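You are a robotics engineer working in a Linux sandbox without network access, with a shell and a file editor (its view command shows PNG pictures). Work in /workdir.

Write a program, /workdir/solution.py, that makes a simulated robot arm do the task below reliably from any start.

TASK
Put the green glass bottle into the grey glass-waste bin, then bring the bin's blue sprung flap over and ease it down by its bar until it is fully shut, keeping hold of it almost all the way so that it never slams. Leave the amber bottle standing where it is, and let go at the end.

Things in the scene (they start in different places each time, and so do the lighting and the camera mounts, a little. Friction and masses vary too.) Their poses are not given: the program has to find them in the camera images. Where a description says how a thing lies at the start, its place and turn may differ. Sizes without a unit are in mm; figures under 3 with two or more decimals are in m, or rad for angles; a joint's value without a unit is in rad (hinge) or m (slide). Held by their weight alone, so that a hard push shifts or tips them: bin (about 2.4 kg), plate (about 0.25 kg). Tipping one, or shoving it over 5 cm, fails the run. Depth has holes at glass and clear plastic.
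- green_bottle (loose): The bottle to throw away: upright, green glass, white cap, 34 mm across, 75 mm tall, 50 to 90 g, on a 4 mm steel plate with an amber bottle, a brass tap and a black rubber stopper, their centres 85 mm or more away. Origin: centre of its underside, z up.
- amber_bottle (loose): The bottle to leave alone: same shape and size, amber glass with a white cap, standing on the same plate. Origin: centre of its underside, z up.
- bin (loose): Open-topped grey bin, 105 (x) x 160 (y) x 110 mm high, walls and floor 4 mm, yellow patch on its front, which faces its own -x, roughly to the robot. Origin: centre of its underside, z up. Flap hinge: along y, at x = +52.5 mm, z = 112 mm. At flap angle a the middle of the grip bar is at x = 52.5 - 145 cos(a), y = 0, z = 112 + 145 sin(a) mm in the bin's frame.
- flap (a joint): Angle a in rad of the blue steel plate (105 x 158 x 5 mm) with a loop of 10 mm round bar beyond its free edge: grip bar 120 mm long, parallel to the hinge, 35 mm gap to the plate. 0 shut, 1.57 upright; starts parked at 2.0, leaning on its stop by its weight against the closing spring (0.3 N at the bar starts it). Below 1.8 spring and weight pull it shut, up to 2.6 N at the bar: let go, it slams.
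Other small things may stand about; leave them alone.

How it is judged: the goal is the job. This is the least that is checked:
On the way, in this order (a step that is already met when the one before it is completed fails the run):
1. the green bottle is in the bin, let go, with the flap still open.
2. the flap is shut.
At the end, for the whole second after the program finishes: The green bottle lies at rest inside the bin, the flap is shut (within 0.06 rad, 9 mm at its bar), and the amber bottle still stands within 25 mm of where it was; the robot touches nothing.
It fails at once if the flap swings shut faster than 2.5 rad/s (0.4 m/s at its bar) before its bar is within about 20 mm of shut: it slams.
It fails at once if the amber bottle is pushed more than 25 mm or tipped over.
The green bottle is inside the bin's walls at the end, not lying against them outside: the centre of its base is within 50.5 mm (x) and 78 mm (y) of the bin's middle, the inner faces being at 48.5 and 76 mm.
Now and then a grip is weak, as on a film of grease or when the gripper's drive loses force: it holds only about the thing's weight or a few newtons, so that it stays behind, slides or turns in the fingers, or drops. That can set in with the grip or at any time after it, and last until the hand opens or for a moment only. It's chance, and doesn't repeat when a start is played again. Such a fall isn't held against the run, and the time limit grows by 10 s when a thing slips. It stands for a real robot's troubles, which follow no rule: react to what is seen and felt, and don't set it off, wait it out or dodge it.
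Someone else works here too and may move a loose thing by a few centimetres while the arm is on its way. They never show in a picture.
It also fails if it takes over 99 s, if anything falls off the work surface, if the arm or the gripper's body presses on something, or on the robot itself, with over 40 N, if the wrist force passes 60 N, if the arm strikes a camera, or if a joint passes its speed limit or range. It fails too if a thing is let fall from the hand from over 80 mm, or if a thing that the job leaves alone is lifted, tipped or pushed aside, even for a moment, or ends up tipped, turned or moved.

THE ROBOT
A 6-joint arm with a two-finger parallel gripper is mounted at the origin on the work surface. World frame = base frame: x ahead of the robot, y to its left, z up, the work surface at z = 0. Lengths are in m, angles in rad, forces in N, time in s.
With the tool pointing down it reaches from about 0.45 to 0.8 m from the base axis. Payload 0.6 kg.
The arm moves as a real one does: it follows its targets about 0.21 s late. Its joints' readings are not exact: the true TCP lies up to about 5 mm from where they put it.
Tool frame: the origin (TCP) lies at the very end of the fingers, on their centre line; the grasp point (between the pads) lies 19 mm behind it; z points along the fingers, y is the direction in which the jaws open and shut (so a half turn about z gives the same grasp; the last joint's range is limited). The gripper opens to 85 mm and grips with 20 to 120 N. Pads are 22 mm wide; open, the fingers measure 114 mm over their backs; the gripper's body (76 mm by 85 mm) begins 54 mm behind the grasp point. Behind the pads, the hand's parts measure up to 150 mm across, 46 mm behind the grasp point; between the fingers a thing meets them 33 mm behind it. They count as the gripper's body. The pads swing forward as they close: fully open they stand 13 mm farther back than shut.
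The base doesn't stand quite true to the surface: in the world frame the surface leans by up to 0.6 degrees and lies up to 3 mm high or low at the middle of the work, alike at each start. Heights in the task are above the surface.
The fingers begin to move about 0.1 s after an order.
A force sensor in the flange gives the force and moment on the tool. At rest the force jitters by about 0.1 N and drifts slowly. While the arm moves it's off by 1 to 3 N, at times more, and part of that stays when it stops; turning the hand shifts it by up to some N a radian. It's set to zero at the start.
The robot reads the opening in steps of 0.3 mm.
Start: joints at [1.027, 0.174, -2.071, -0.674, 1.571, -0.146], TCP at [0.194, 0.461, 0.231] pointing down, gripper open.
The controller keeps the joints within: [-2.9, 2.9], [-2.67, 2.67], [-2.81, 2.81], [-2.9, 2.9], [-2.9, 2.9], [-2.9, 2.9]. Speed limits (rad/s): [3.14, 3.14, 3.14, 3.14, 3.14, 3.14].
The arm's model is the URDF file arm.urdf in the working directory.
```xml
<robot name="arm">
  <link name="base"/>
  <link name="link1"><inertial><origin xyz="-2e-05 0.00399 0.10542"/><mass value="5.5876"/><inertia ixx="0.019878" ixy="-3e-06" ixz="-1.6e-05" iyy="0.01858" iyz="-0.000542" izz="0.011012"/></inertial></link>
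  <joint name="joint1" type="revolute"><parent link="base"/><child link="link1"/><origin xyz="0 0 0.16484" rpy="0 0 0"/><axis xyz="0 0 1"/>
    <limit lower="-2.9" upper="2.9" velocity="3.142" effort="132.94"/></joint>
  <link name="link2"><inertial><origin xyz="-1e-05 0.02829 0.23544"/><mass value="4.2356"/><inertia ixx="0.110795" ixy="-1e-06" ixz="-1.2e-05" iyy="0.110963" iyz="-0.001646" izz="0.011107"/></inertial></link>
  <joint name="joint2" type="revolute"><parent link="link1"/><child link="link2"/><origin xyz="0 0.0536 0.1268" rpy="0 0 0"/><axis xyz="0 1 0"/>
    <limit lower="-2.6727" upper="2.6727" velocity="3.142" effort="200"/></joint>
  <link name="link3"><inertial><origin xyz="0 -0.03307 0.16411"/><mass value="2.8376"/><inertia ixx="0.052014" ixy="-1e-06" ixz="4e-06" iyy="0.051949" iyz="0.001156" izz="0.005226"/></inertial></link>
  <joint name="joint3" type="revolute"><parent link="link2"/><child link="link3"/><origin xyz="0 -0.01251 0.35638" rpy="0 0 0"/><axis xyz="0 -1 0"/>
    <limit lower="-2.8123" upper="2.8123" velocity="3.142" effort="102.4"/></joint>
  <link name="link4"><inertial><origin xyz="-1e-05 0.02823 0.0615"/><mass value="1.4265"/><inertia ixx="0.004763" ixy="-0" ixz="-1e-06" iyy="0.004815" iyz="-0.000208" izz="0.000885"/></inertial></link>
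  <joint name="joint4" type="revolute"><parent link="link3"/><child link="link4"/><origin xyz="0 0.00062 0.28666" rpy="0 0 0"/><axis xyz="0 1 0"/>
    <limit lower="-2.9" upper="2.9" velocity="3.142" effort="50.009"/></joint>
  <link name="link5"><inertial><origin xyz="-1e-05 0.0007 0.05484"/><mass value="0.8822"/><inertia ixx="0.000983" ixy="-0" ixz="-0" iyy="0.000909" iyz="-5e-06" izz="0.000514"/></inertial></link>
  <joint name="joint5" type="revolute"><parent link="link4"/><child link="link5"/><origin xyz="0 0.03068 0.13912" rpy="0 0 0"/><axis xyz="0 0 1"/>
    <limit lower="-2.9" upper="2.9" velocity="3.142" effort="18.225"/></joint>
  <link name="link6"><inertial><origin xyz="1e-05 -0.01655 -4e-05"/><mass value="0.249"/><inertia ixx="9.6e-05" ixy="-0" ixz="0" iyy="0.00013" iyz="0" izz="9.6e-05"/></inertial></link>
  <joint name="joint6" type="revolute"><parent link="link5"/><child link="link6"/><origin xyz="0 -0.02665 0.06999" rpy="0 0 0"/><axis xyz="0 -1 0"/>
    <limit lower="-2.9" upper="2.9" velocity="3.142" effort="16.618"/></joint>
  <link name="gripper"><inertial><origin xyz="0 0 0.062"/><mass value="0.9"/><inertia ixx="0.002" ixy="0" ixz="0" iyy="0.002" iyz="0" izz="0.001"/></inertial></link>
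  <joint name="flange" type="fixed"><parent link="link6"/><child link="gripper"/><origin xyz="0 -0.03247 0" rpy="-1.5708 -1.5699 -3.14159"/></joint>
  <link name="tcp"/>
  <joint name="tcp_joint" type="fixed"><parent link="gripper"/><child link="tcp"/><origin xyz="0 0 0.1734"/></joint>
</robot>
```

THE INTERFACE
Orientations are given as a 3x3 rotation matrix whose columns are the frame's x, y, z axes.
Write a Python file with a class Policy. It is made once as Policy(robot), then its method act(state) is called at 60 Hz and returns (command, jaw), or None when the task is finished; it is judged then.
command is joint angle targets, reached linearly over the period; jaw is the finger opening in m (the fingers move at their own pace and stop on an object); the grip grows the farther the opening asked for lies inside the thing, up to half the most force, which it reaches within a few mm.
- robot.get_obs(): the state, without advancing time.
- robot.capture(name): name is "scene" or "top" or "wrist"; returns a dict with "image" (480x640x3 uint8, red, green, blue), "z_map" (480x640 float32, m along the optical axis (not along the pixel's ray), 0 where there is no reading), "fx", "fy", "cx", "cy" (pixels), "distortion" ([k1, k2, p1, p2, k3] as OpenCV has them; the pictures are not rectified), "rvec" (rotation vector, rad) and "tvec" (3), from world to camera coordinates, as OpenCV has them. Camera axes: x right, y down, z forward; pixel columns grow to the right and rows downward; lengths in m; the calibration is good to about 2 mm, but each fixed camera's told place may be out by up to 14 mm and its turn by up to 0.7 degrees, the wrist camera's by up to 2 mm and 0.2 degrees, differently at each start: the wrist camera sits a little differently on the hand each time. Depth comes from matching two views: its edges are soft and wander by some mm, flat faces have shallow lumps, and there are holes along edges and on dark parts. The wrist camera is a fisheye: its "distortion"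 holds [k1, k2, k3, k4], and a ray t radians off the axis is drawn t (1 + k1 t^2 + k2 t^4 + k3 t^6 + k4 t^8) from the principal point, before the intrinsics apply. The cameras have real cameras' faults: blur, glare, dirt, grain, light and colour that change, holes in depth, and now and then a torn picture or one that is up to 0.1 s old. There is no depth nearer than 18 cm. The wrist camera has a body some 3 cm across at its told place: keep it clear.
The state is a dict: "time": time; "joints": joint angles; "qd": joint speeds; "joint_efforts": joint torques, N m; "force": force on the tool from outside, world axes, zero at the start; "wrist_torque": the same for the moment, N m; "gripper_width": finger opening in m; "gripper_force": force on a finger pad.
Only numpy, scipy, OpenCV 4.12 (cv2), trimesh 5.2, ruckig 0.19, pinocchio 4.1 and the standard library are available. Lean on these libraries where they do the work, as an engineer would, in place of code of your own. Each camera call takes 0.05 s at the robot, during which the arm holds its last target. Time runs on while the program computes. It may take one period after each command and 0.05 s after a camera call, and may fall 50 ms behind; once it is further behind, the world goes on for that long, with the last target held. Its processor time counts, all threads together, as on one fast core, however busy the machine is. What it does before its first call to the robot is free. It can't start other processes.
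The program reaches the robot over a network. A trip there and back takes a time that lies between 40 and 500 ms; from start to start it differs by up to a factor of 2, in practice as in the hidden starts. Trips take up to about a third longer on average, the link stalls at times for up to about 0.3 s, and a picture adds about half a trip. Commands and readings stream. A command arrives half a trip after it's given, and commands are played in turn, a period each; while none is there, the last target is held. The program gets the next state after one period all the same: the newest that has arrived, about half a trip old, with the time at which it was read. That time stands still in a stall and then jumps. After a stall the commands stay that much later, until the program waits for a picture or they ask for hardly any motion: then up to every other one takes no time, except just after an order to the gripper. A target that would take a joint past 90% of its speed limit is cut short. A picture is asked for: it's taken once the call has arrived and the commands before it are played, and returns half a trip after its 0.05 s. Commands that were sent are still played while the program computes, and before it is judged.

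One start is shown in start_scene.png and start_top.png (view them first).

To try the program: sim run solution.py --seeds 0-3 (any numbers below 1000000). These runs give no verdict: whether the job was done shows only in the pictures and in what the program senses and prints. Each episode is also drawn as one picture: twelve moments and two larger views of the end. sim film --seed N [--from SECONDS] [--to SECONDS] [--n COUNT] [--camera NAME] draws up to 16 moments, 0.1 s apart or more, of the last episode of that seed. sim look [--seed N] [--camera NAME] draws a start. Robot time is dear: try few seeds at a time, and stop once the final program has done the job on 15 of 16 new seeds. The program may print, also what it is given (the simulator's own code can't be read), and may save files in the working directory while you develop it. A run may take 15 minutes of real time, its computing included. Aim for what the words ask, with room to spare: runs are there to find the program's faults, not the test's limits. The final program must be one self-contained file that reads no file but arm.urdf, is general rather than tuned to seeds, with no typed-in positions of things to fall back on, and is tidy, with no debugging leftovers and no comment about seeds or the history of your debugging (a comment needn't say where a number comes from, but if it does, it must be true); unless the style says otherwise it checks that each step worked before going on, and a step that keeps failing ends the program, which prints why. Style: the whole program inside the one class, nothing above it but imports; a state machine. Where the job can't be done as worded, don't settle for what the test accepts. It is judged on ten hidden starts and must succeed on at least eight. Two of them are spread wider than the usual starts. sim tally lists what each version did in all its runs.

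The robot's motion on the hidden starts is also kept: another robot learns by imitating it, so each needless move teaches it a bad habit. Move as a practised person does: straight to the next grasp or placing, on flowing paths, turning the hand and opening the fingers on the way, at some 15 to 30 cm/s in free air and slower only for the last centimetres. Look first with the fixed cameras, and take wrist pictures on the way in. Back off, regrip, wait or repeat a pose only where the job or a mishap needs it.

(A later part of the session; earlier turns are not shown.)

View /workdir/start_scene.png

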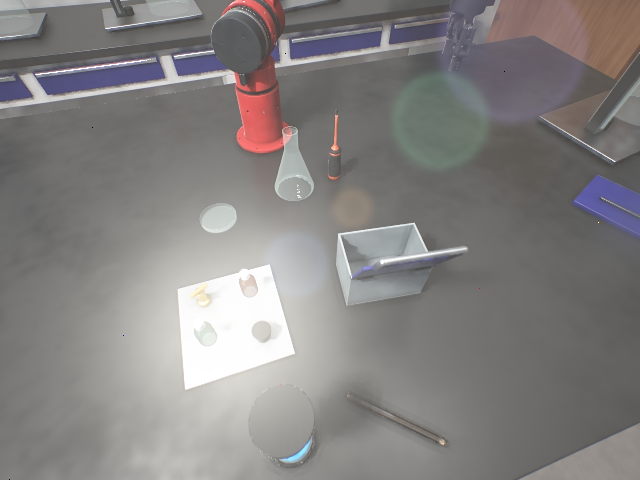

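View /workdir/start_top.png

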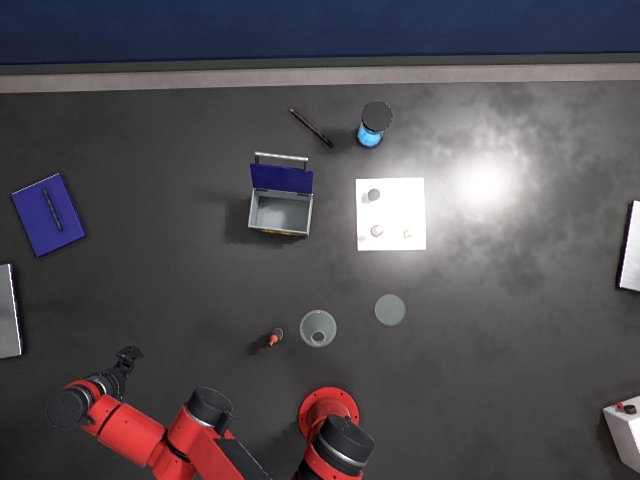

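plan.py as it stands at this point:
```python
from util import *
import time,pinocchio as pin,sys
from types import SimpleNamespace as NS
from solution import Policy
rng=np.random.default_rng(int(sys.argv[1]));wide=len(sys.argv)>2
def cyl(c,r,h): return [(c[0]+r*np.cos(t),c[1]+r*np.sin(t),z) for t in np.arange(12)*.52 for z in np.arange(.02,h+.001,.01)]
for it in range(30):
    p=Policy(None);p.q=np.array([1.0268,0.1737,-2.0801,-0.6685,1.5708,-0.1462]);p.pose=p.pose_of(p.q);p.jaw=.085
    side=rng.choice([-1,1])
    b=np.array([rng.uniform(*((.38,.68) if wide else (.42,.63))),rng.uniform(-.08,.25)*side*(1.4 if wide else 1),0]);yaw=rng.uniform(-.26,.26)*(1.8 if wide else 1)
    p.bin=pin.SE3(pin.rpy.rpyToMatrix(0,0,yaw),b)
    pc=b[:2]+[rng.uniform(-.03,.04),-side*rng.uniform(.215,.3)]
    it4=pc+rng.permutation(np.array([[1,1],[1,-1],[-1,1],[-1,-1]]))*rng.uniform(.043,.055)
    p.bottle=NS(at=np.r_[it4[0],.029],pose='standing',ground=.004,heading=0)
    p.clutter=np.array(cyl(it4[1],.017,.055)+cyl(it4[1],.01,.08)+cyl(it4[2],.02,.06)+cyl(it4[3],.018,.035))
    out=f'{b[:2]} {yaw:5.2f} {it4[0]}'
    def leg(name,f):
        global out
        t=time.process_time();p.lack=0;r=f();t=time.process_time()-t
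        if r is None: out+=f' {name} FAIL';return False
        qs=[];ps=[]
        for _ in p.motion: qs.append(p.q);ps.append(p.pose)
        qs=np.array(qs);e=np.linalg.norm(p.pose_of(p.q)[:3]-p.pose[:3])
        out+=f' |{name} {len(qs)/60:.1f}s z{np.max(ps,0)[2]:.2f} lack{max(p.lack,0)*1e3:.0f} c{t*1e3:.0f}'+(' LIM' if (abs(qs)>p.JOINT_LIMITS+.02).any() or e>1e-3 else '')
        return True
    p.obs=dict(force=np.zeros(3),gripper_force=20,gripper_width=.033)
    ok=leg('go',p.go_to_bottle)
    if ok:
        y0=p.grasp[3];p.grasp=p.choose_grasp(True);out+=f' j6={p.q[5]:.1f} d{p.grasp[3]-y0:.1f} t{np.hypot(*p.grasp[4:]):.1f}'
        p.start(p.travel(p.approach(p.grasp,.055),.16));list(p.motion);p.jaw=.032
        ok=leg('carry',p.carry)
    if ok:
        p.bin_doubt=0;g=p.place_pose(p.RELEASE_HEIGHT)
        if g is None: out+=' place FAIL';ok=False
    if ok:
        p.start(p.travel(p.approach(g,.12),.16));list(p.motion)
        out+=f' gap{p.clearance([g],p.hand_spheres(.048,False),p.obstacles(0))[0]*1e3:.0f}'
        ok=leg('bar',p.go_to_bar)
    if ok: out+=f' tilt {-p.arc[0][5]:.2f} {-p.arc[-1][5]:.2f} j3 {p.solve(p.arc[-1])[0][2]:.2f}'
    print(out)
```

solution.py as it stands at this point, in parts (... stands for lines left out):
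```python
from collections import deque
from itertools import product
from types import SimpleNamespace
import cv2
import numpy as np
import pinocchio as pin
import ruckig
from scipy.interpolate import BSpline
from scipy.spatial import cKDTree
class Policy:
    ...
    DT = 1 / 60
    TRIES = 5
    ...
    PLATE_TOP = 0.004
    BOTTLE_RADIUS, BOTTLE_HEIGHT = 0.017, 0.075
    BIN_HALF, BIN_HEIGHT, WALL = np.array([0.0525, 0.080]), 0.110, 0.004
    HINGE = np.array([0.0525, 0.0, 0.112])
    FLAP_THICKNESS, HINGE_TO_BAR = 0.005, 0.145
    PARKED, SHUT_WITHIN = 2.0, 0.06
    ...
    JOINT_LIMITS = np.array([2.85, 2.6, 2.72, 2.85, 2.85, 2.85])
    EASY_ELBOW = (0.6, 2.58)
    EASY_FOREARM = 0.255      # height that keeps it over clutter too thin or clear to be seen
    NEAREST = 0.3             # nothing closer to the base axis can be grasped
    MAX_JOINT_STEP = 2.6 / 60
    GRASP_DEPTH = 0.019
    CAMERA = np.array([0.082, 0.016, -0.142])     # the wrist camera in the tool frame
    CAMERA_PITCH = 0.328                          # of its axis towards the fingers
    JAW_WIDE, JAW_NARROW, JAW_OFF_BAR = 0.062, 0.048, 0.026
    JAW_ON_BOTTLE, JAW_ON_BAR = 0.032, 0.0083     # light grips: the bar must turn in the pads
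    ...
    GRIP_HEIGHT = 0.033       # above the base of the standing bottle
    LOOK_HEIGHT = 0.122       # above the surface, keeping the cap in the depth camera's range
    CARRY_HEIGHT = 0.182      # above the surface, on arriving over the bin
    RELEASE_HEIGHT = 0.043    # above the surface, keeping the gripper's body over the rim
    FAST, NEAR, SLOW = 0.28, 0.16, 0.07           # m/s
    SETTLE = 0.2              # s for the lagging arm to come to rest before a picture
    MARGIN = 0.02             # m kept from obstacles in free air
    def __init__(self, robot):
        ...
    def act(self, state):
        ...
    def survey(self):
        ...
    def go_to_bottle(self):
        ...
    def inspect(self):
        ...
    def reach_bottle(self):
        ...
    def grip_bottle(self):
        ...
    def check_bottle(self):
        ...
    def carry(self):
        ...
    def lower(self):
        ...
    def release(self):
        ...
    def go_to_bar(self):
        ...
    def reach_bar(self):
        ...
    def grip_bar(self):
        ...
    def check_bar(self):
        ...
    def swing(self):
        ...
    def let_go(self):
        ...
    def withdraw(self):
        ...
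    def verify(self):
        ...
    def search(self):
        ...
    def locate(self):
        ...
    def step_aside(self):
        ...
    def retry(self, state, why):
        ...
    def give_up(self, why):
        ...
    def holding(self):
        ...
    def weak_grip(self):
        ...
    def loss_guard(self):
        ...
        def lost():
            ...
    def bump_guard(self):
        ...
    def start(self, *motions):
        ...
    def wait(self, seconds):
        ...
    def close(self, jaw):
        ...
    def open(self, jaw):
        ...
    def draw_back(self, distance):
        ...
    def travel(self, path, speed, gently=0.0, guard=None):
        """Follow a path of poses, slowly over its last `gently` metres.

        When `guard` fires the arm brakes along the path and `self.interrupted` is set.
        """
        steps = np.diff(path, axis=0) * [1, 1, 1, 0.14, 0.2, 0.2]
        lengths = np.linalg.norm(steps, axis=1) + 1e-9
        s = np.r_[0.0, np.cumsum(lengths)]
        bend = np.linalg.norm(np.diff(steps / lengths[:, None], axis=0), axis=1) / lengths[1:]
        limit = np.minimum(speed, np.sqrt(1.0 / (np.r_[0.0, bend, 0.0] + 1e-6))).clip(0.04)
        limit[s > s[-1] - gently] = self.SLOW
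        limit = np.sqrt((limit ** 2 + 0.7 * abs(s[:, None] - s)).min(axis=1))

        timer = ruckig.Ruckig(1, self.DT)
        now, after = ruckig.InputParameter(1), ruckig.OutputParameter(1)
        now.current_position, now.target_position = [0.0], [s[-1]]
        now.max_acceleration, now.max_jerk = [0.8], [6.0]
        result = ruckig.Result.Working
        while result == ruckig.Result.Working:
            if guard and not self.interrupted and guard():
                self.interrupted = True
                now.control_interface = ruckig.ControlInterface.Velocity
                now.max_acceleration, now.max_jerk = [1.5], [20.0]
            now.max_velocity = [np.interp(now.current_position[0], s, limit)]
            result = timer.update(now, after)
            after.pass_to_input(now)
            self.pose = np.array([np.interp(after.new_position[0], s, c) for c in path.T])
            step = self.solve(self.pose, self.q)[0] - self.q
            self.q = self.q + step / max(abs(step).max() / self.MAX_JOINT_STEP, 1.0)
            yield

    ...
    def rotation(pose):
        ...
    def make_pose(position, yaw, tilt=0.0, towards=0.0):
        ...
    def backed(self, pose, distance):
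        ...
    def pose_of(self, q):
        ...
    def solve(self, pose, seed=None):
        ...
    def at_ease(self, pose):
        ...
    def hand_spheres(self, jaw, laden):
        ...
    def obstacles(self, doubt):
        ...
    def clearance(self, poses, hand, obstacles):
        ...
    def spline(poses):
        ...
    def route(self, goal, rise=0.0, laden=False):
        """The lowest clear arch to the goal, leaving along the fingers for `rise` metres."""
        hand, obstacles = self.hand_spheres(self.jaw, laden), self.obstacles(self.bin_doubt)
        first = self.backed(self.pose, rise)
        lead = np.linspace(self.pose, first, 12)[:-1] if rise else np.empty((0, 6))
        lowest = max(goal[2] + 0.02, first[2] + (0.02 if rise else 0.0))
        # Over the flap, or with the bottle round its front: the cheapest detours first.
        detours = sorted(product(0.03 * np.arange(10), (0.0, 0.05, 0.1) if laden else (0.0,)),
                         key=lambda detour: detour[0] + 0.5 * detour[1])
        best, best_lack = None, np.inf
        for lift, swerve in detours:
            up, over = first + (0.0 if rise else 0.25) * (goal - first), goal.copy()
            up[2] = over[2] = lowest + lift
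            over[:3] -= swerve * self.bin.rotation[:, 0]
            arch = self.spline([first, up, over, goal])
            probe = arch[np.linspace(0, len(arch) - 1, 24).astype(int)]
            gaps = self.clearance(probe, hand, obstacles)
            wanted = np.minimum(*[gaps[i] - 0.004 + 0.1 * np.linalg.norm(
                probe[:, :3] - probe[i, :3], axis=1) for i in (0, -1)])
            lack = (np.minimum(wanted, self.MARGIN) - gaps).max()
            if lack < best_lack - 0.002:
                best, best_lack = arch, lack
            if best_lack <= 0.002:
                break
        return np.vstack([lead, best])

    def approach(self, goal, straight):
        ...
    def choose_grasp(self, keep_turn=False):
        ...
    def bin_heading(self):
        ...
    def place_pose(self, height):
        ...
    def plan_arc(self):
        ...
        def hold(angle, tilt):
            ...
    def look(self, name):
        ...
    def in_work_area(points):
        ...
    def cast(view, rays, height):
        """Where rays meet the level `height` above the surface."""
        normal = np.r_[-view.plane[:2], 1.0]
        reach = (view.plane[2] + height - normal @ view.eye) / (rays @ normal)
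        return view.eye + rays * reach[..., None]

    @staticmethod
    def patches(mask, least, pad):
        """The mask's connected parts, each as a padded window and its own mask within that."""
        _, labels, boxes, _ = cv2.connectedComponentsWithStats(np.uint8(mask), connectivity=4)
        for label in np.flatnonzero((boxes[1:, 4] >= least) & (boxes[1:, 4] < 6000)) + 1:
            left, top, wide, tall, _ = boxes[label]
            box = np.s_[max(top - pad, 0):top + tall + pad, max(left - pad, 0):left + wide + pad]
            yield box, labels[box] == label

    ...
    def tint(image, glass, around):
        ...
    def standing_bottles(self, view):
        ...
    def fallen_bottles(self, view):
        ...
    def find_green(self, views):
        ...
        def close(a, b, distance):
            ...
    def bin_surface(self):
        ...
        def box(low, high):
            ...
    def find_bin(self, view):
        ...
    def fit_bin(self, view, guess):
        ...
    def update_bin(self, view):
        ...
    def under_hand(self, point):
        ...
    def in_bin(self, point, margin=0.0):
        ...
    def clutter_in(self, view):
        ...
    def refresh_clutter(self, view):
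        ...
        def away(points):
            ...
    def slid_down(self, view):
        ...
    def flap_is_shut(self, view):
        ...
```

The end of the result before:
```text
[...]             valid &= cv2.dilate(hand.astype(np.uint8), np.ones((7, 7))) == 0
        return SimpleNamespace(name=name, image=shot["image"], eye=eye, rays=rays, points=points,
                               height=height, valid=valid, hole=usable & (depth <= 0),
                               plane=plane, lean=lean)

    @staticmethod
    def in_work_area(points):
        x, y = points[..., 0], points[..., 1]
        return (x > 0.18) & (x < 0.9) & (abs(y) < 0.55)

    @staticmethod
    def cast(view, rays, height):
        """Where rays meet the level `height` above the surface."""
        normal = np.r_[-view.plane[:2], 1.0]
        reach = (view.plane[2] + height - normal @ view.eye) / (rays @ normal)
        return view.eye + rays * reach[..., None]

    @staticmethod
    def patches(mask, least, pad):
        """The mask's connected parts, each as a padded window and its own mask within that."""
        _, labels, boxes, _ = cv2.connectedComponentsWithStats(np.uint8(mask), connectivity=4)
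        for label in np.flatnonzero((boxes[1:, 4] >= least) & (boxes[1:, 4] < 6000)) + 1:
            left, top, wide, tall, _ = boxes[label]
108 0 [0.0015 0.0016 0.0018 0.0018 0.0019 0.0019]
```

```bash
cd /workdir; python - <<'E'
s=open('solution.py').read()
s=s.replace("""        steps = np.diff(path, axis=0) * [1, 1, 1, 0.14, 0.2, 0.2]
""","""        steps = np.diff(path, axis=0) * [1, 1, 1, 0.14, 0.2, 0.2]     # turns count as distance
""")
s=s.replace("""            wanted = np.minimum(*[""","""            # Near either end no more room can be asked for than that end has.
            wanted = np.minimum(*[""")
s=s.replace("""    def patches(mask""","""    def patches(mask""")
open('solution.py','w').write(s)
t=open('plan.py').read()
t=t.replace("    print(out)","""    if ok:
        p.start(p.travel(p.approach(p.arc[0],.035),.16,gently=.015));list(p.motion);q0,p0=p.q,p.pose
        p.start(p.travel(p.arc,.16,gently=.04));list(p.motion)
        for n in rng.integers(0,170,3):
            p.q,p.pose=q0,p0;c=iter(range(9999));p.start(p.travel(p.arc,.16,gently=.04,guard=lambda:next(c)>=n));k=len(list(p.motion));assert k<260
            p.swing();list(p.motion)
    print(out)""")
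open('plan2.py','w').write(t)
E
for i in 2 3 4 5; do (python plan2.py $i > f$i.txt 2>&1; python plan2.py 1$i w >> f$i.txt 2>&1) & done; wait; cat f?.txt | wc -l; grep -hE "FAIL|LIM|Giv|Error" f?.txt | cut -c1-200
```

```text
240
```

```bash
cd /workdir; sim run solution.py --seeds 100-107 | grep -v printed
```

```text
seed 100: ran (21.05 s, 0.12 s of it while the program computed)
  peaks (forces smoothed over 0.04 s; joint_speed as a share of its limit): {'wrist_N': 6.75, 'joint_speed': 0.46}
    Done: the green bottle is in the bin and the flap is shut.
seed 101: ran (21.29 s, 0.09 s of it while the program computed)
  peaks (forces smoothed over 0.04 s; joint_speed as a share of its limit): {'wrist_N': 6.66, 'joint_speed': 0.46}
    Done: the green bottle is in the bin and the flap is shut.
seed 102: ran (21.9 s, 0.11 s of it while the program computed)
  peaks (forces smoothed over 0.04 s; joint_speed as a share of its limit): {'wrist_N': 7.19, 'joint_speed': 0.48}; upsets: ['bin was moved 26 mm at 2.6 s']
    Done: the green bottle is in the bin and the flap is shut.
seed 103: ran (22.7 s, 0.12 s of it while the program computed)
  peaks (forces smoothed over 0.04 s; joint_speed as a share of its limit): {'wrist_N': 7.4, 'joint_speed': 0.44}; upsets: ['bin was moved 18 mm at 8.2 s']
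    Done: the green bottle is in the bin and the flap is shut.
seed 104: ran (21.18 s, 0.09 s of it while the program computed)
  peaks (forces smoothed over 0.04 s; joint_speed as a share of its limit): {'wrist_N': 7.52, 'joint_speed': 0.49}
    Done: the green bottle is in the bin and the flap is shut.
seed 105: ran (23.67 s, 0.1 s of it while the program computed)
  peaks (forces smoothed over 0.04 s; joint_speed as a share of its limit): {'wrist_N': 10.53, 'joint_speed': 0.48}; upsets: ['bin was moved 29 mm at 9.8 s']
    Done: the green bottle is in the bin and the flap is shut.
seed 106: ran (21.55 s, 0.1 s of it while the program computed)
  peaks (forces smoothed over 0.04 s; joint_speed as a share of its limit): {'wrist_N': 5.3, 'joint_speed': 0.49}
    Done: the green bottle is in the bin and the flap is shut.
seed 107: ran (21.58 s, 0.13 s of it while the program computed)
  peaks (forces smoothed over 0.04 s; joint_speed as a share of its limit): {'wrist_N': 7.85, 'joint_speed': 0.45}
    Done: the green bottle is in the bin and the flap is shut.
seed 100 drawn, picture: /workdir/pics/film_34_100.png
seed 101 drawn, picture: /workdir/pics/film_34_101.png
seed 102 drawn, picture: /workdir/pics/film_34_102.png
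seed 103 drawn, picture: /workdir/pics/film_34_103.png
seed 104 drawn, picture: /workdir/pics/film_34_104.png
seed 105 drawn, picture: /workdir/pics/film_34_105.png
seed 106 drawn, picture: /workdir/pics/film_34_106.png
seed 107 drawn, picture: /workdir/pics/film_34_107.png
8 run
```

```bash
cd /workdir; sim run solution.py --seeds 108-115 | grep -vE "printed|drawn"; python - <<'E'
import cv2,numpy as np,glob
for name,rg in (('m.png',range(100,108)),('m2.png',range(108,116))):
    rows=[]
    for s in rg:
        im=cv2.imread(glob.glob(f'pics/film_*_{s}.png')[0])
        rows.append(np.hstack([im[:225,:300],im[225:450,600:900],im[450:675,:300],im[450:675,900:],cv2.resize(im[760:1030,730:1090],(300,225))]))
    cv2.imwrite(name,np.vstack(rows))
E
```

View /workdir/m.png

View /workdir/m2.png

```text
seed 108: ran (21.98 s, 0.12 s of it while the program computed)
  peaks (forces smoothed over 0.04 s; joint_speed as a share of its limit): {'wrist_N': 11.64, 'joint_speed': 0.46}; upsets: ['bin was moved 27 mm at 2.8 s']
    Done: the green bottle is in the bin and the flap is shut.
seed 109: ran (22.21 s, 0.1 s of it while the program computed)
  peaks (forces smoothed over 0.04 s; joint_speed as a share of its limit): {'wrist_N': 5.39, 'joint_speed': 0.47}
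    Done: the green bottle is in the bin and the flap is shut.
seed 110: ran (23.47 s, 0.09 s of it while the program computed)
  peaks (forces smoothed over 0.04 s; joint_speed as a share of its limit): {'wrist_N': 5.74, 'joint_speed': 0.49}
    Done: the green bottle is in the bin and the flap is shut.
seed 111: ran (21.24 s, 0.1 s of it while the program computed)
  peaks (forces smoothed over 0.04 s; joint_speed as a share of its limit): {'wrist_N': 7.65, 'joint_speed': 0.45}
    Done: the green bottle is in the bin and the flap is shut.
seed 112: ran (22.72 s, 0.11 s of it while the program computed)
  peaks (forces smoothed over 0.04 s; joint_speed as a share of its limit): {'wrist_N': 9.81, 'joint_speed': 0.46}
    Done: the green bottle is in the bin and the flap is shut.
seed 113: ran (20.94 s, 0.07 s of it while the program computed)
  peaks (forces smoothed over 0.04 s; joint_speed as a share of its limit): {'wrist_N': 10.9, 'joint_speed': 0.48}
    Done: the green bottle is in the bin and the flap is shut.
seed 114: ran (22.35 s, 0.11 s of it while the program computed)
  peaks (forces smoothed over 0.04 s; joint_speed as a share of its limit): {'wrist_N': 5.76, 'joint_speed': 0.47}
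    Done: the green bottle is in the bin and the flap is shut.
seed 115: ran (21.72 s, 0.12 s of it while the program computed)
  peaks (forces smoothed over 0.04 s; joint_speed as a share of its limit): {'wrist_N': 5.1, 'joint_speed': 0.42}
    Done: the green bottle is in the bin and the flap is shut.
8 run
```

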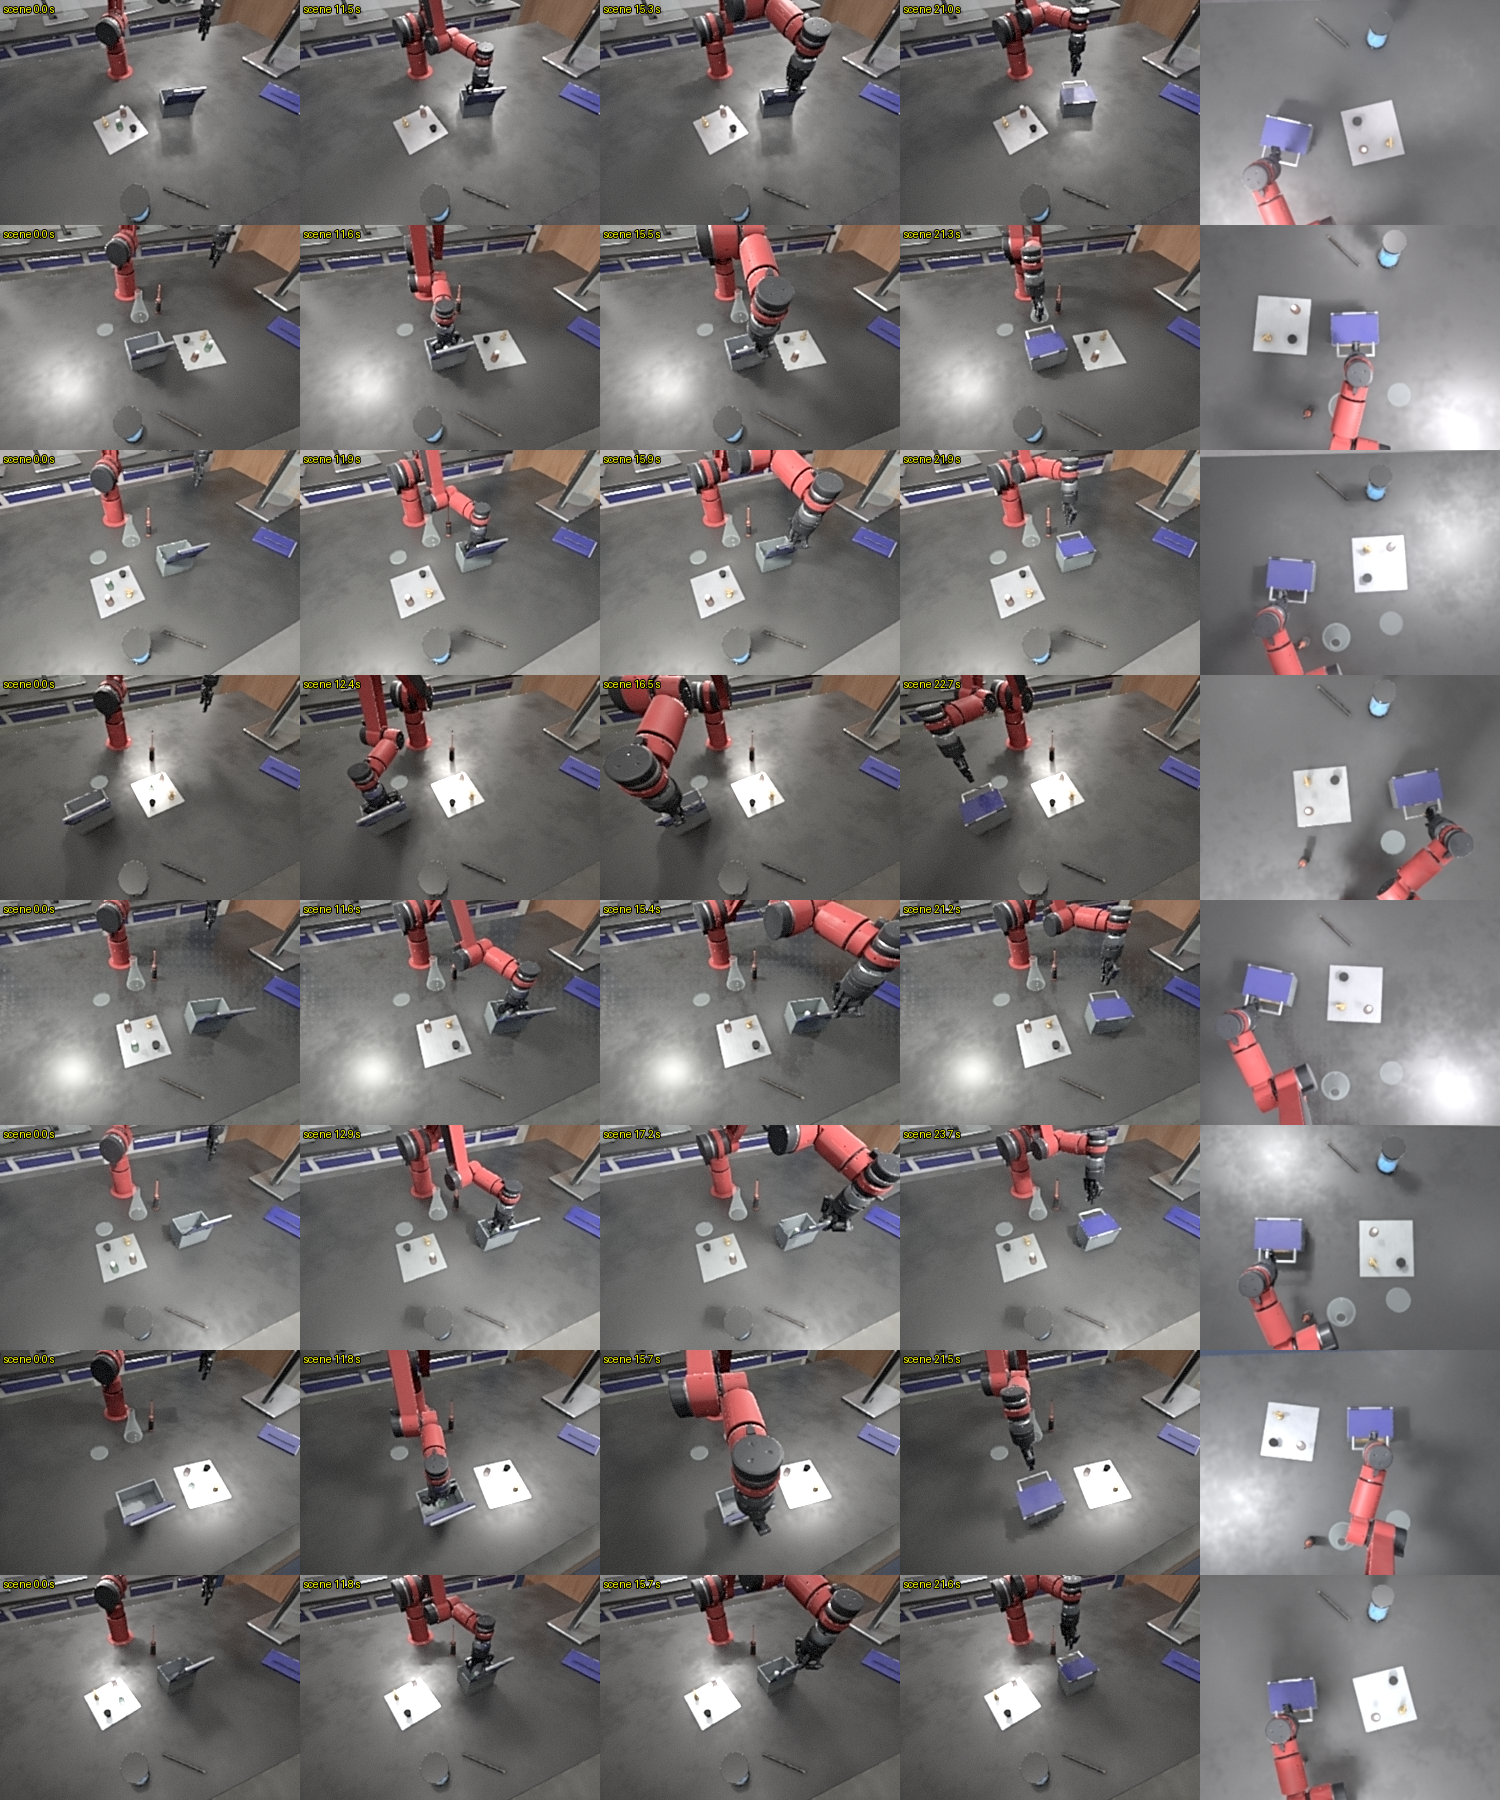

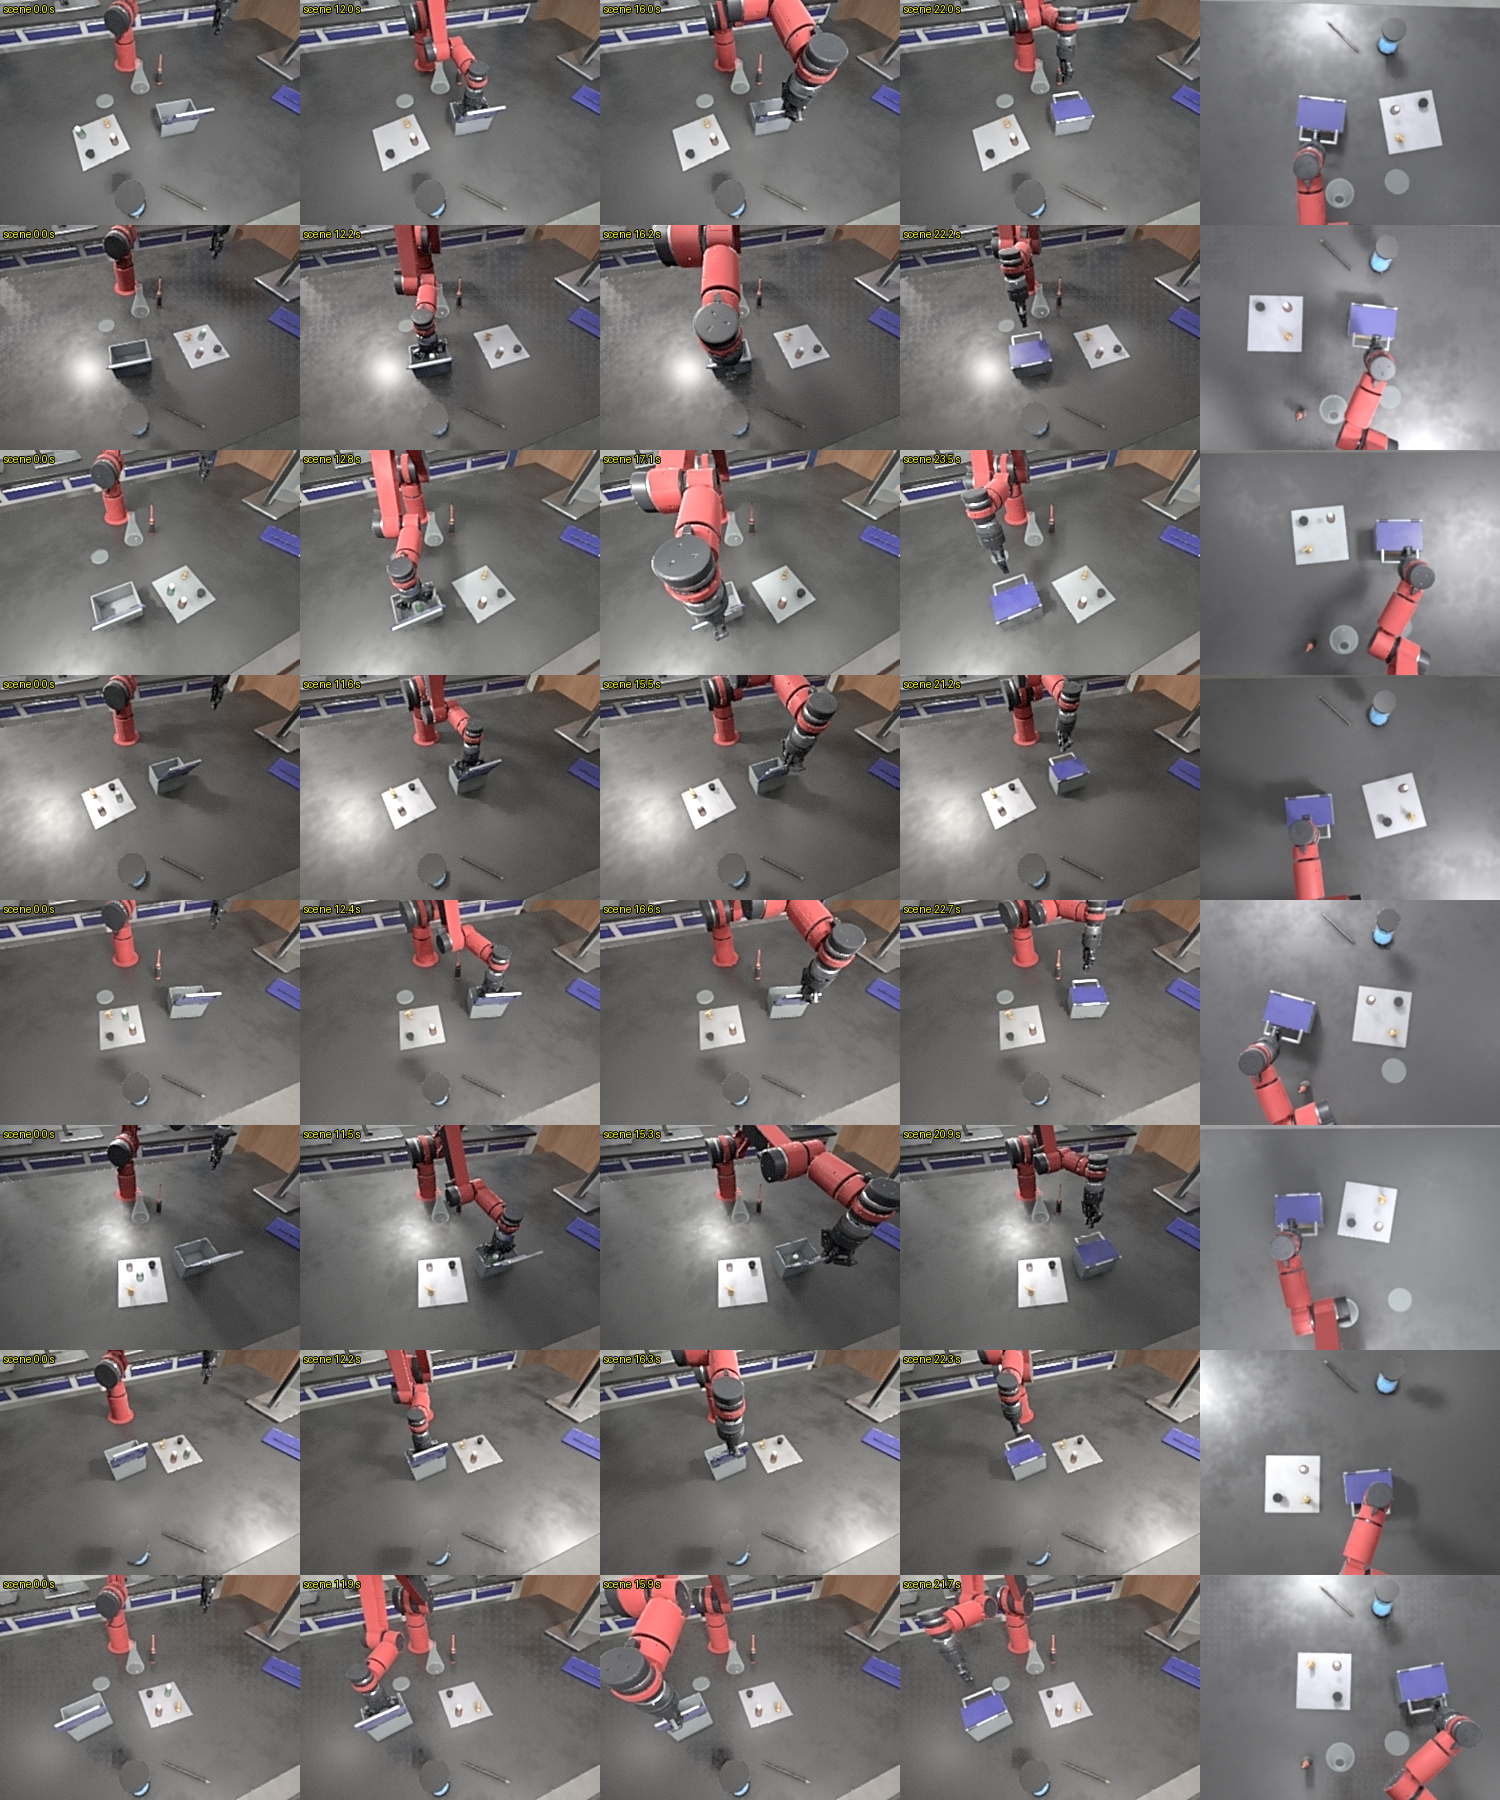

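```bash
cd /workdir; sim film --seed 114 --from 17.6 --to 20.8 --n 16 --camera scene; cp $(ls -t pics/part_*_114.png | head -1) m.png; sim tally | tail -40; rm -f dev.py devi.py f?.txt out.txt; grep -nE "seed|debug|TODO" solution.py
```

View /workdir/m.png

```text
picture: /workdir/pics/part_2_114.png
version 1, probe.py: 4 runs, on seeds 0-3; peak wrist force 0 N, highest fall 0 mm, largest shift of a thing to be left alone 0 mm
version 2, dev.py: 1 runs, on seeds 3; peak wrist force 6 N, highest fall 3 mm, largest shift of a thing to be left alone 0 mm
version 3, dev.py: 3 runs, on seeds 0-2; peak wrist force 10 N, highest fall 4 mm, largest shift of a thing to be left alone 0 mm
version 4, dev.py: 6 runs, on seeds 4-9; peak wrist force 13 N, highest fall 3 mm, largest shift of a thing to be left alone 0 mm
version 5, devi.py: 1 runs, on seeds 10; peak wrist force 6 N, highest fall 3 mm, largest shift of a thing to be left alone 0 mm
version 6, devi.py: 1 runs, on seeds 11; peak wrist force 34 N, highest fall 67 mm, largest shift of a thing to be left alone 169 mm
version 7, dev.py: 8 runs, on seeds 12-19; peak wrist force 8 N, highest fall 4 mm, largest shift of a thing to be left alone 0 mm
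version 8, devi.py: 1 runs, on seeds 17; peak wrist force 8 N, highest fall 67 mm, largest shift of a thing to be left alone 0 mm
version 9, devi.py: 1 runs, on seeds 20; peak wrist force 7 N, highest fall 2 mm, largest shift of a thing to be left alone 0 mm
version 10, solution.py as it stands: 16 runs, on seeds 100-115; peak wrist force 12 N, highest fall 6 mm, largest shift of a thing to be left alone 0 mm
423:    def solve(self, pose, seed=None):
425:        if seed is None:
427:            seed = np.array([heading, 0.4, -2.0, -0.83, np.pi / 2, heading - pose[3]])
429:        q = seed
438:        return seed, False
```

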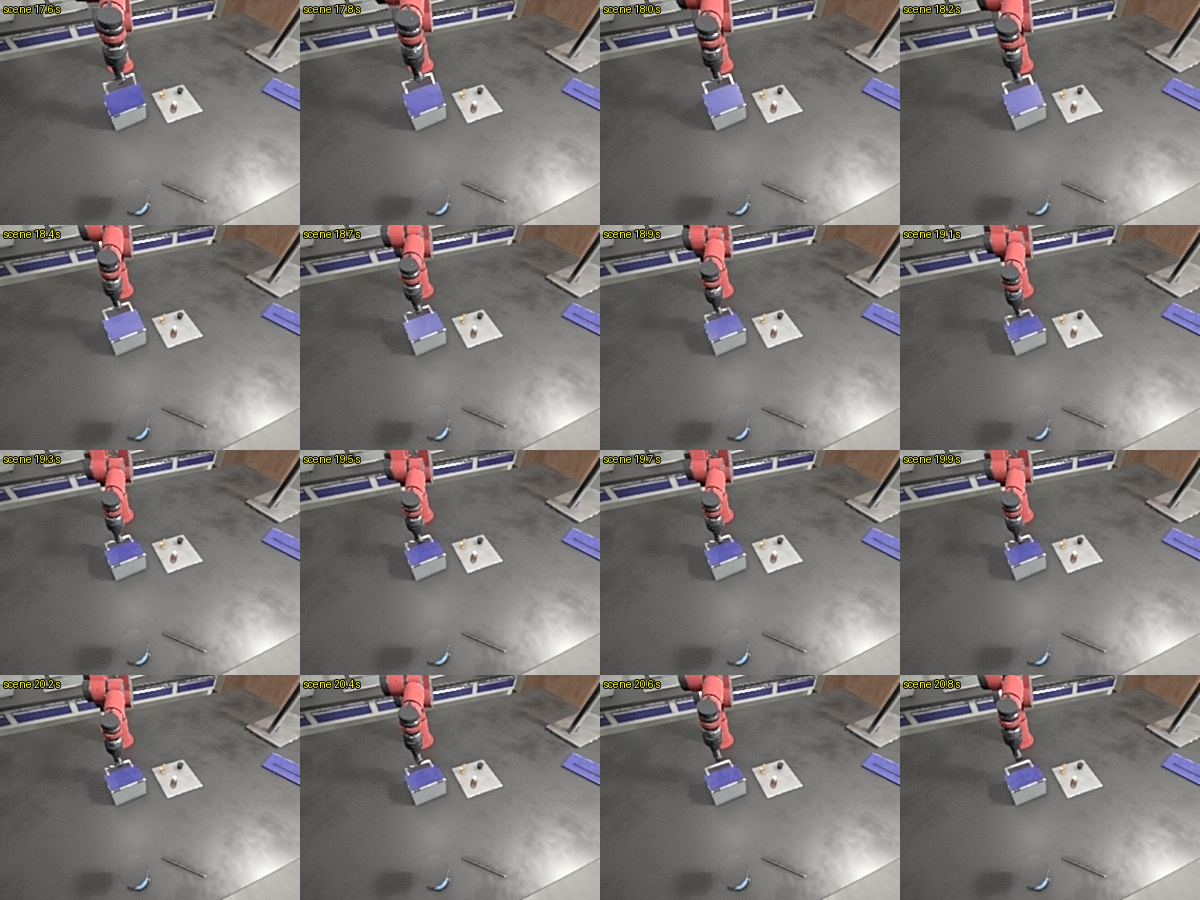

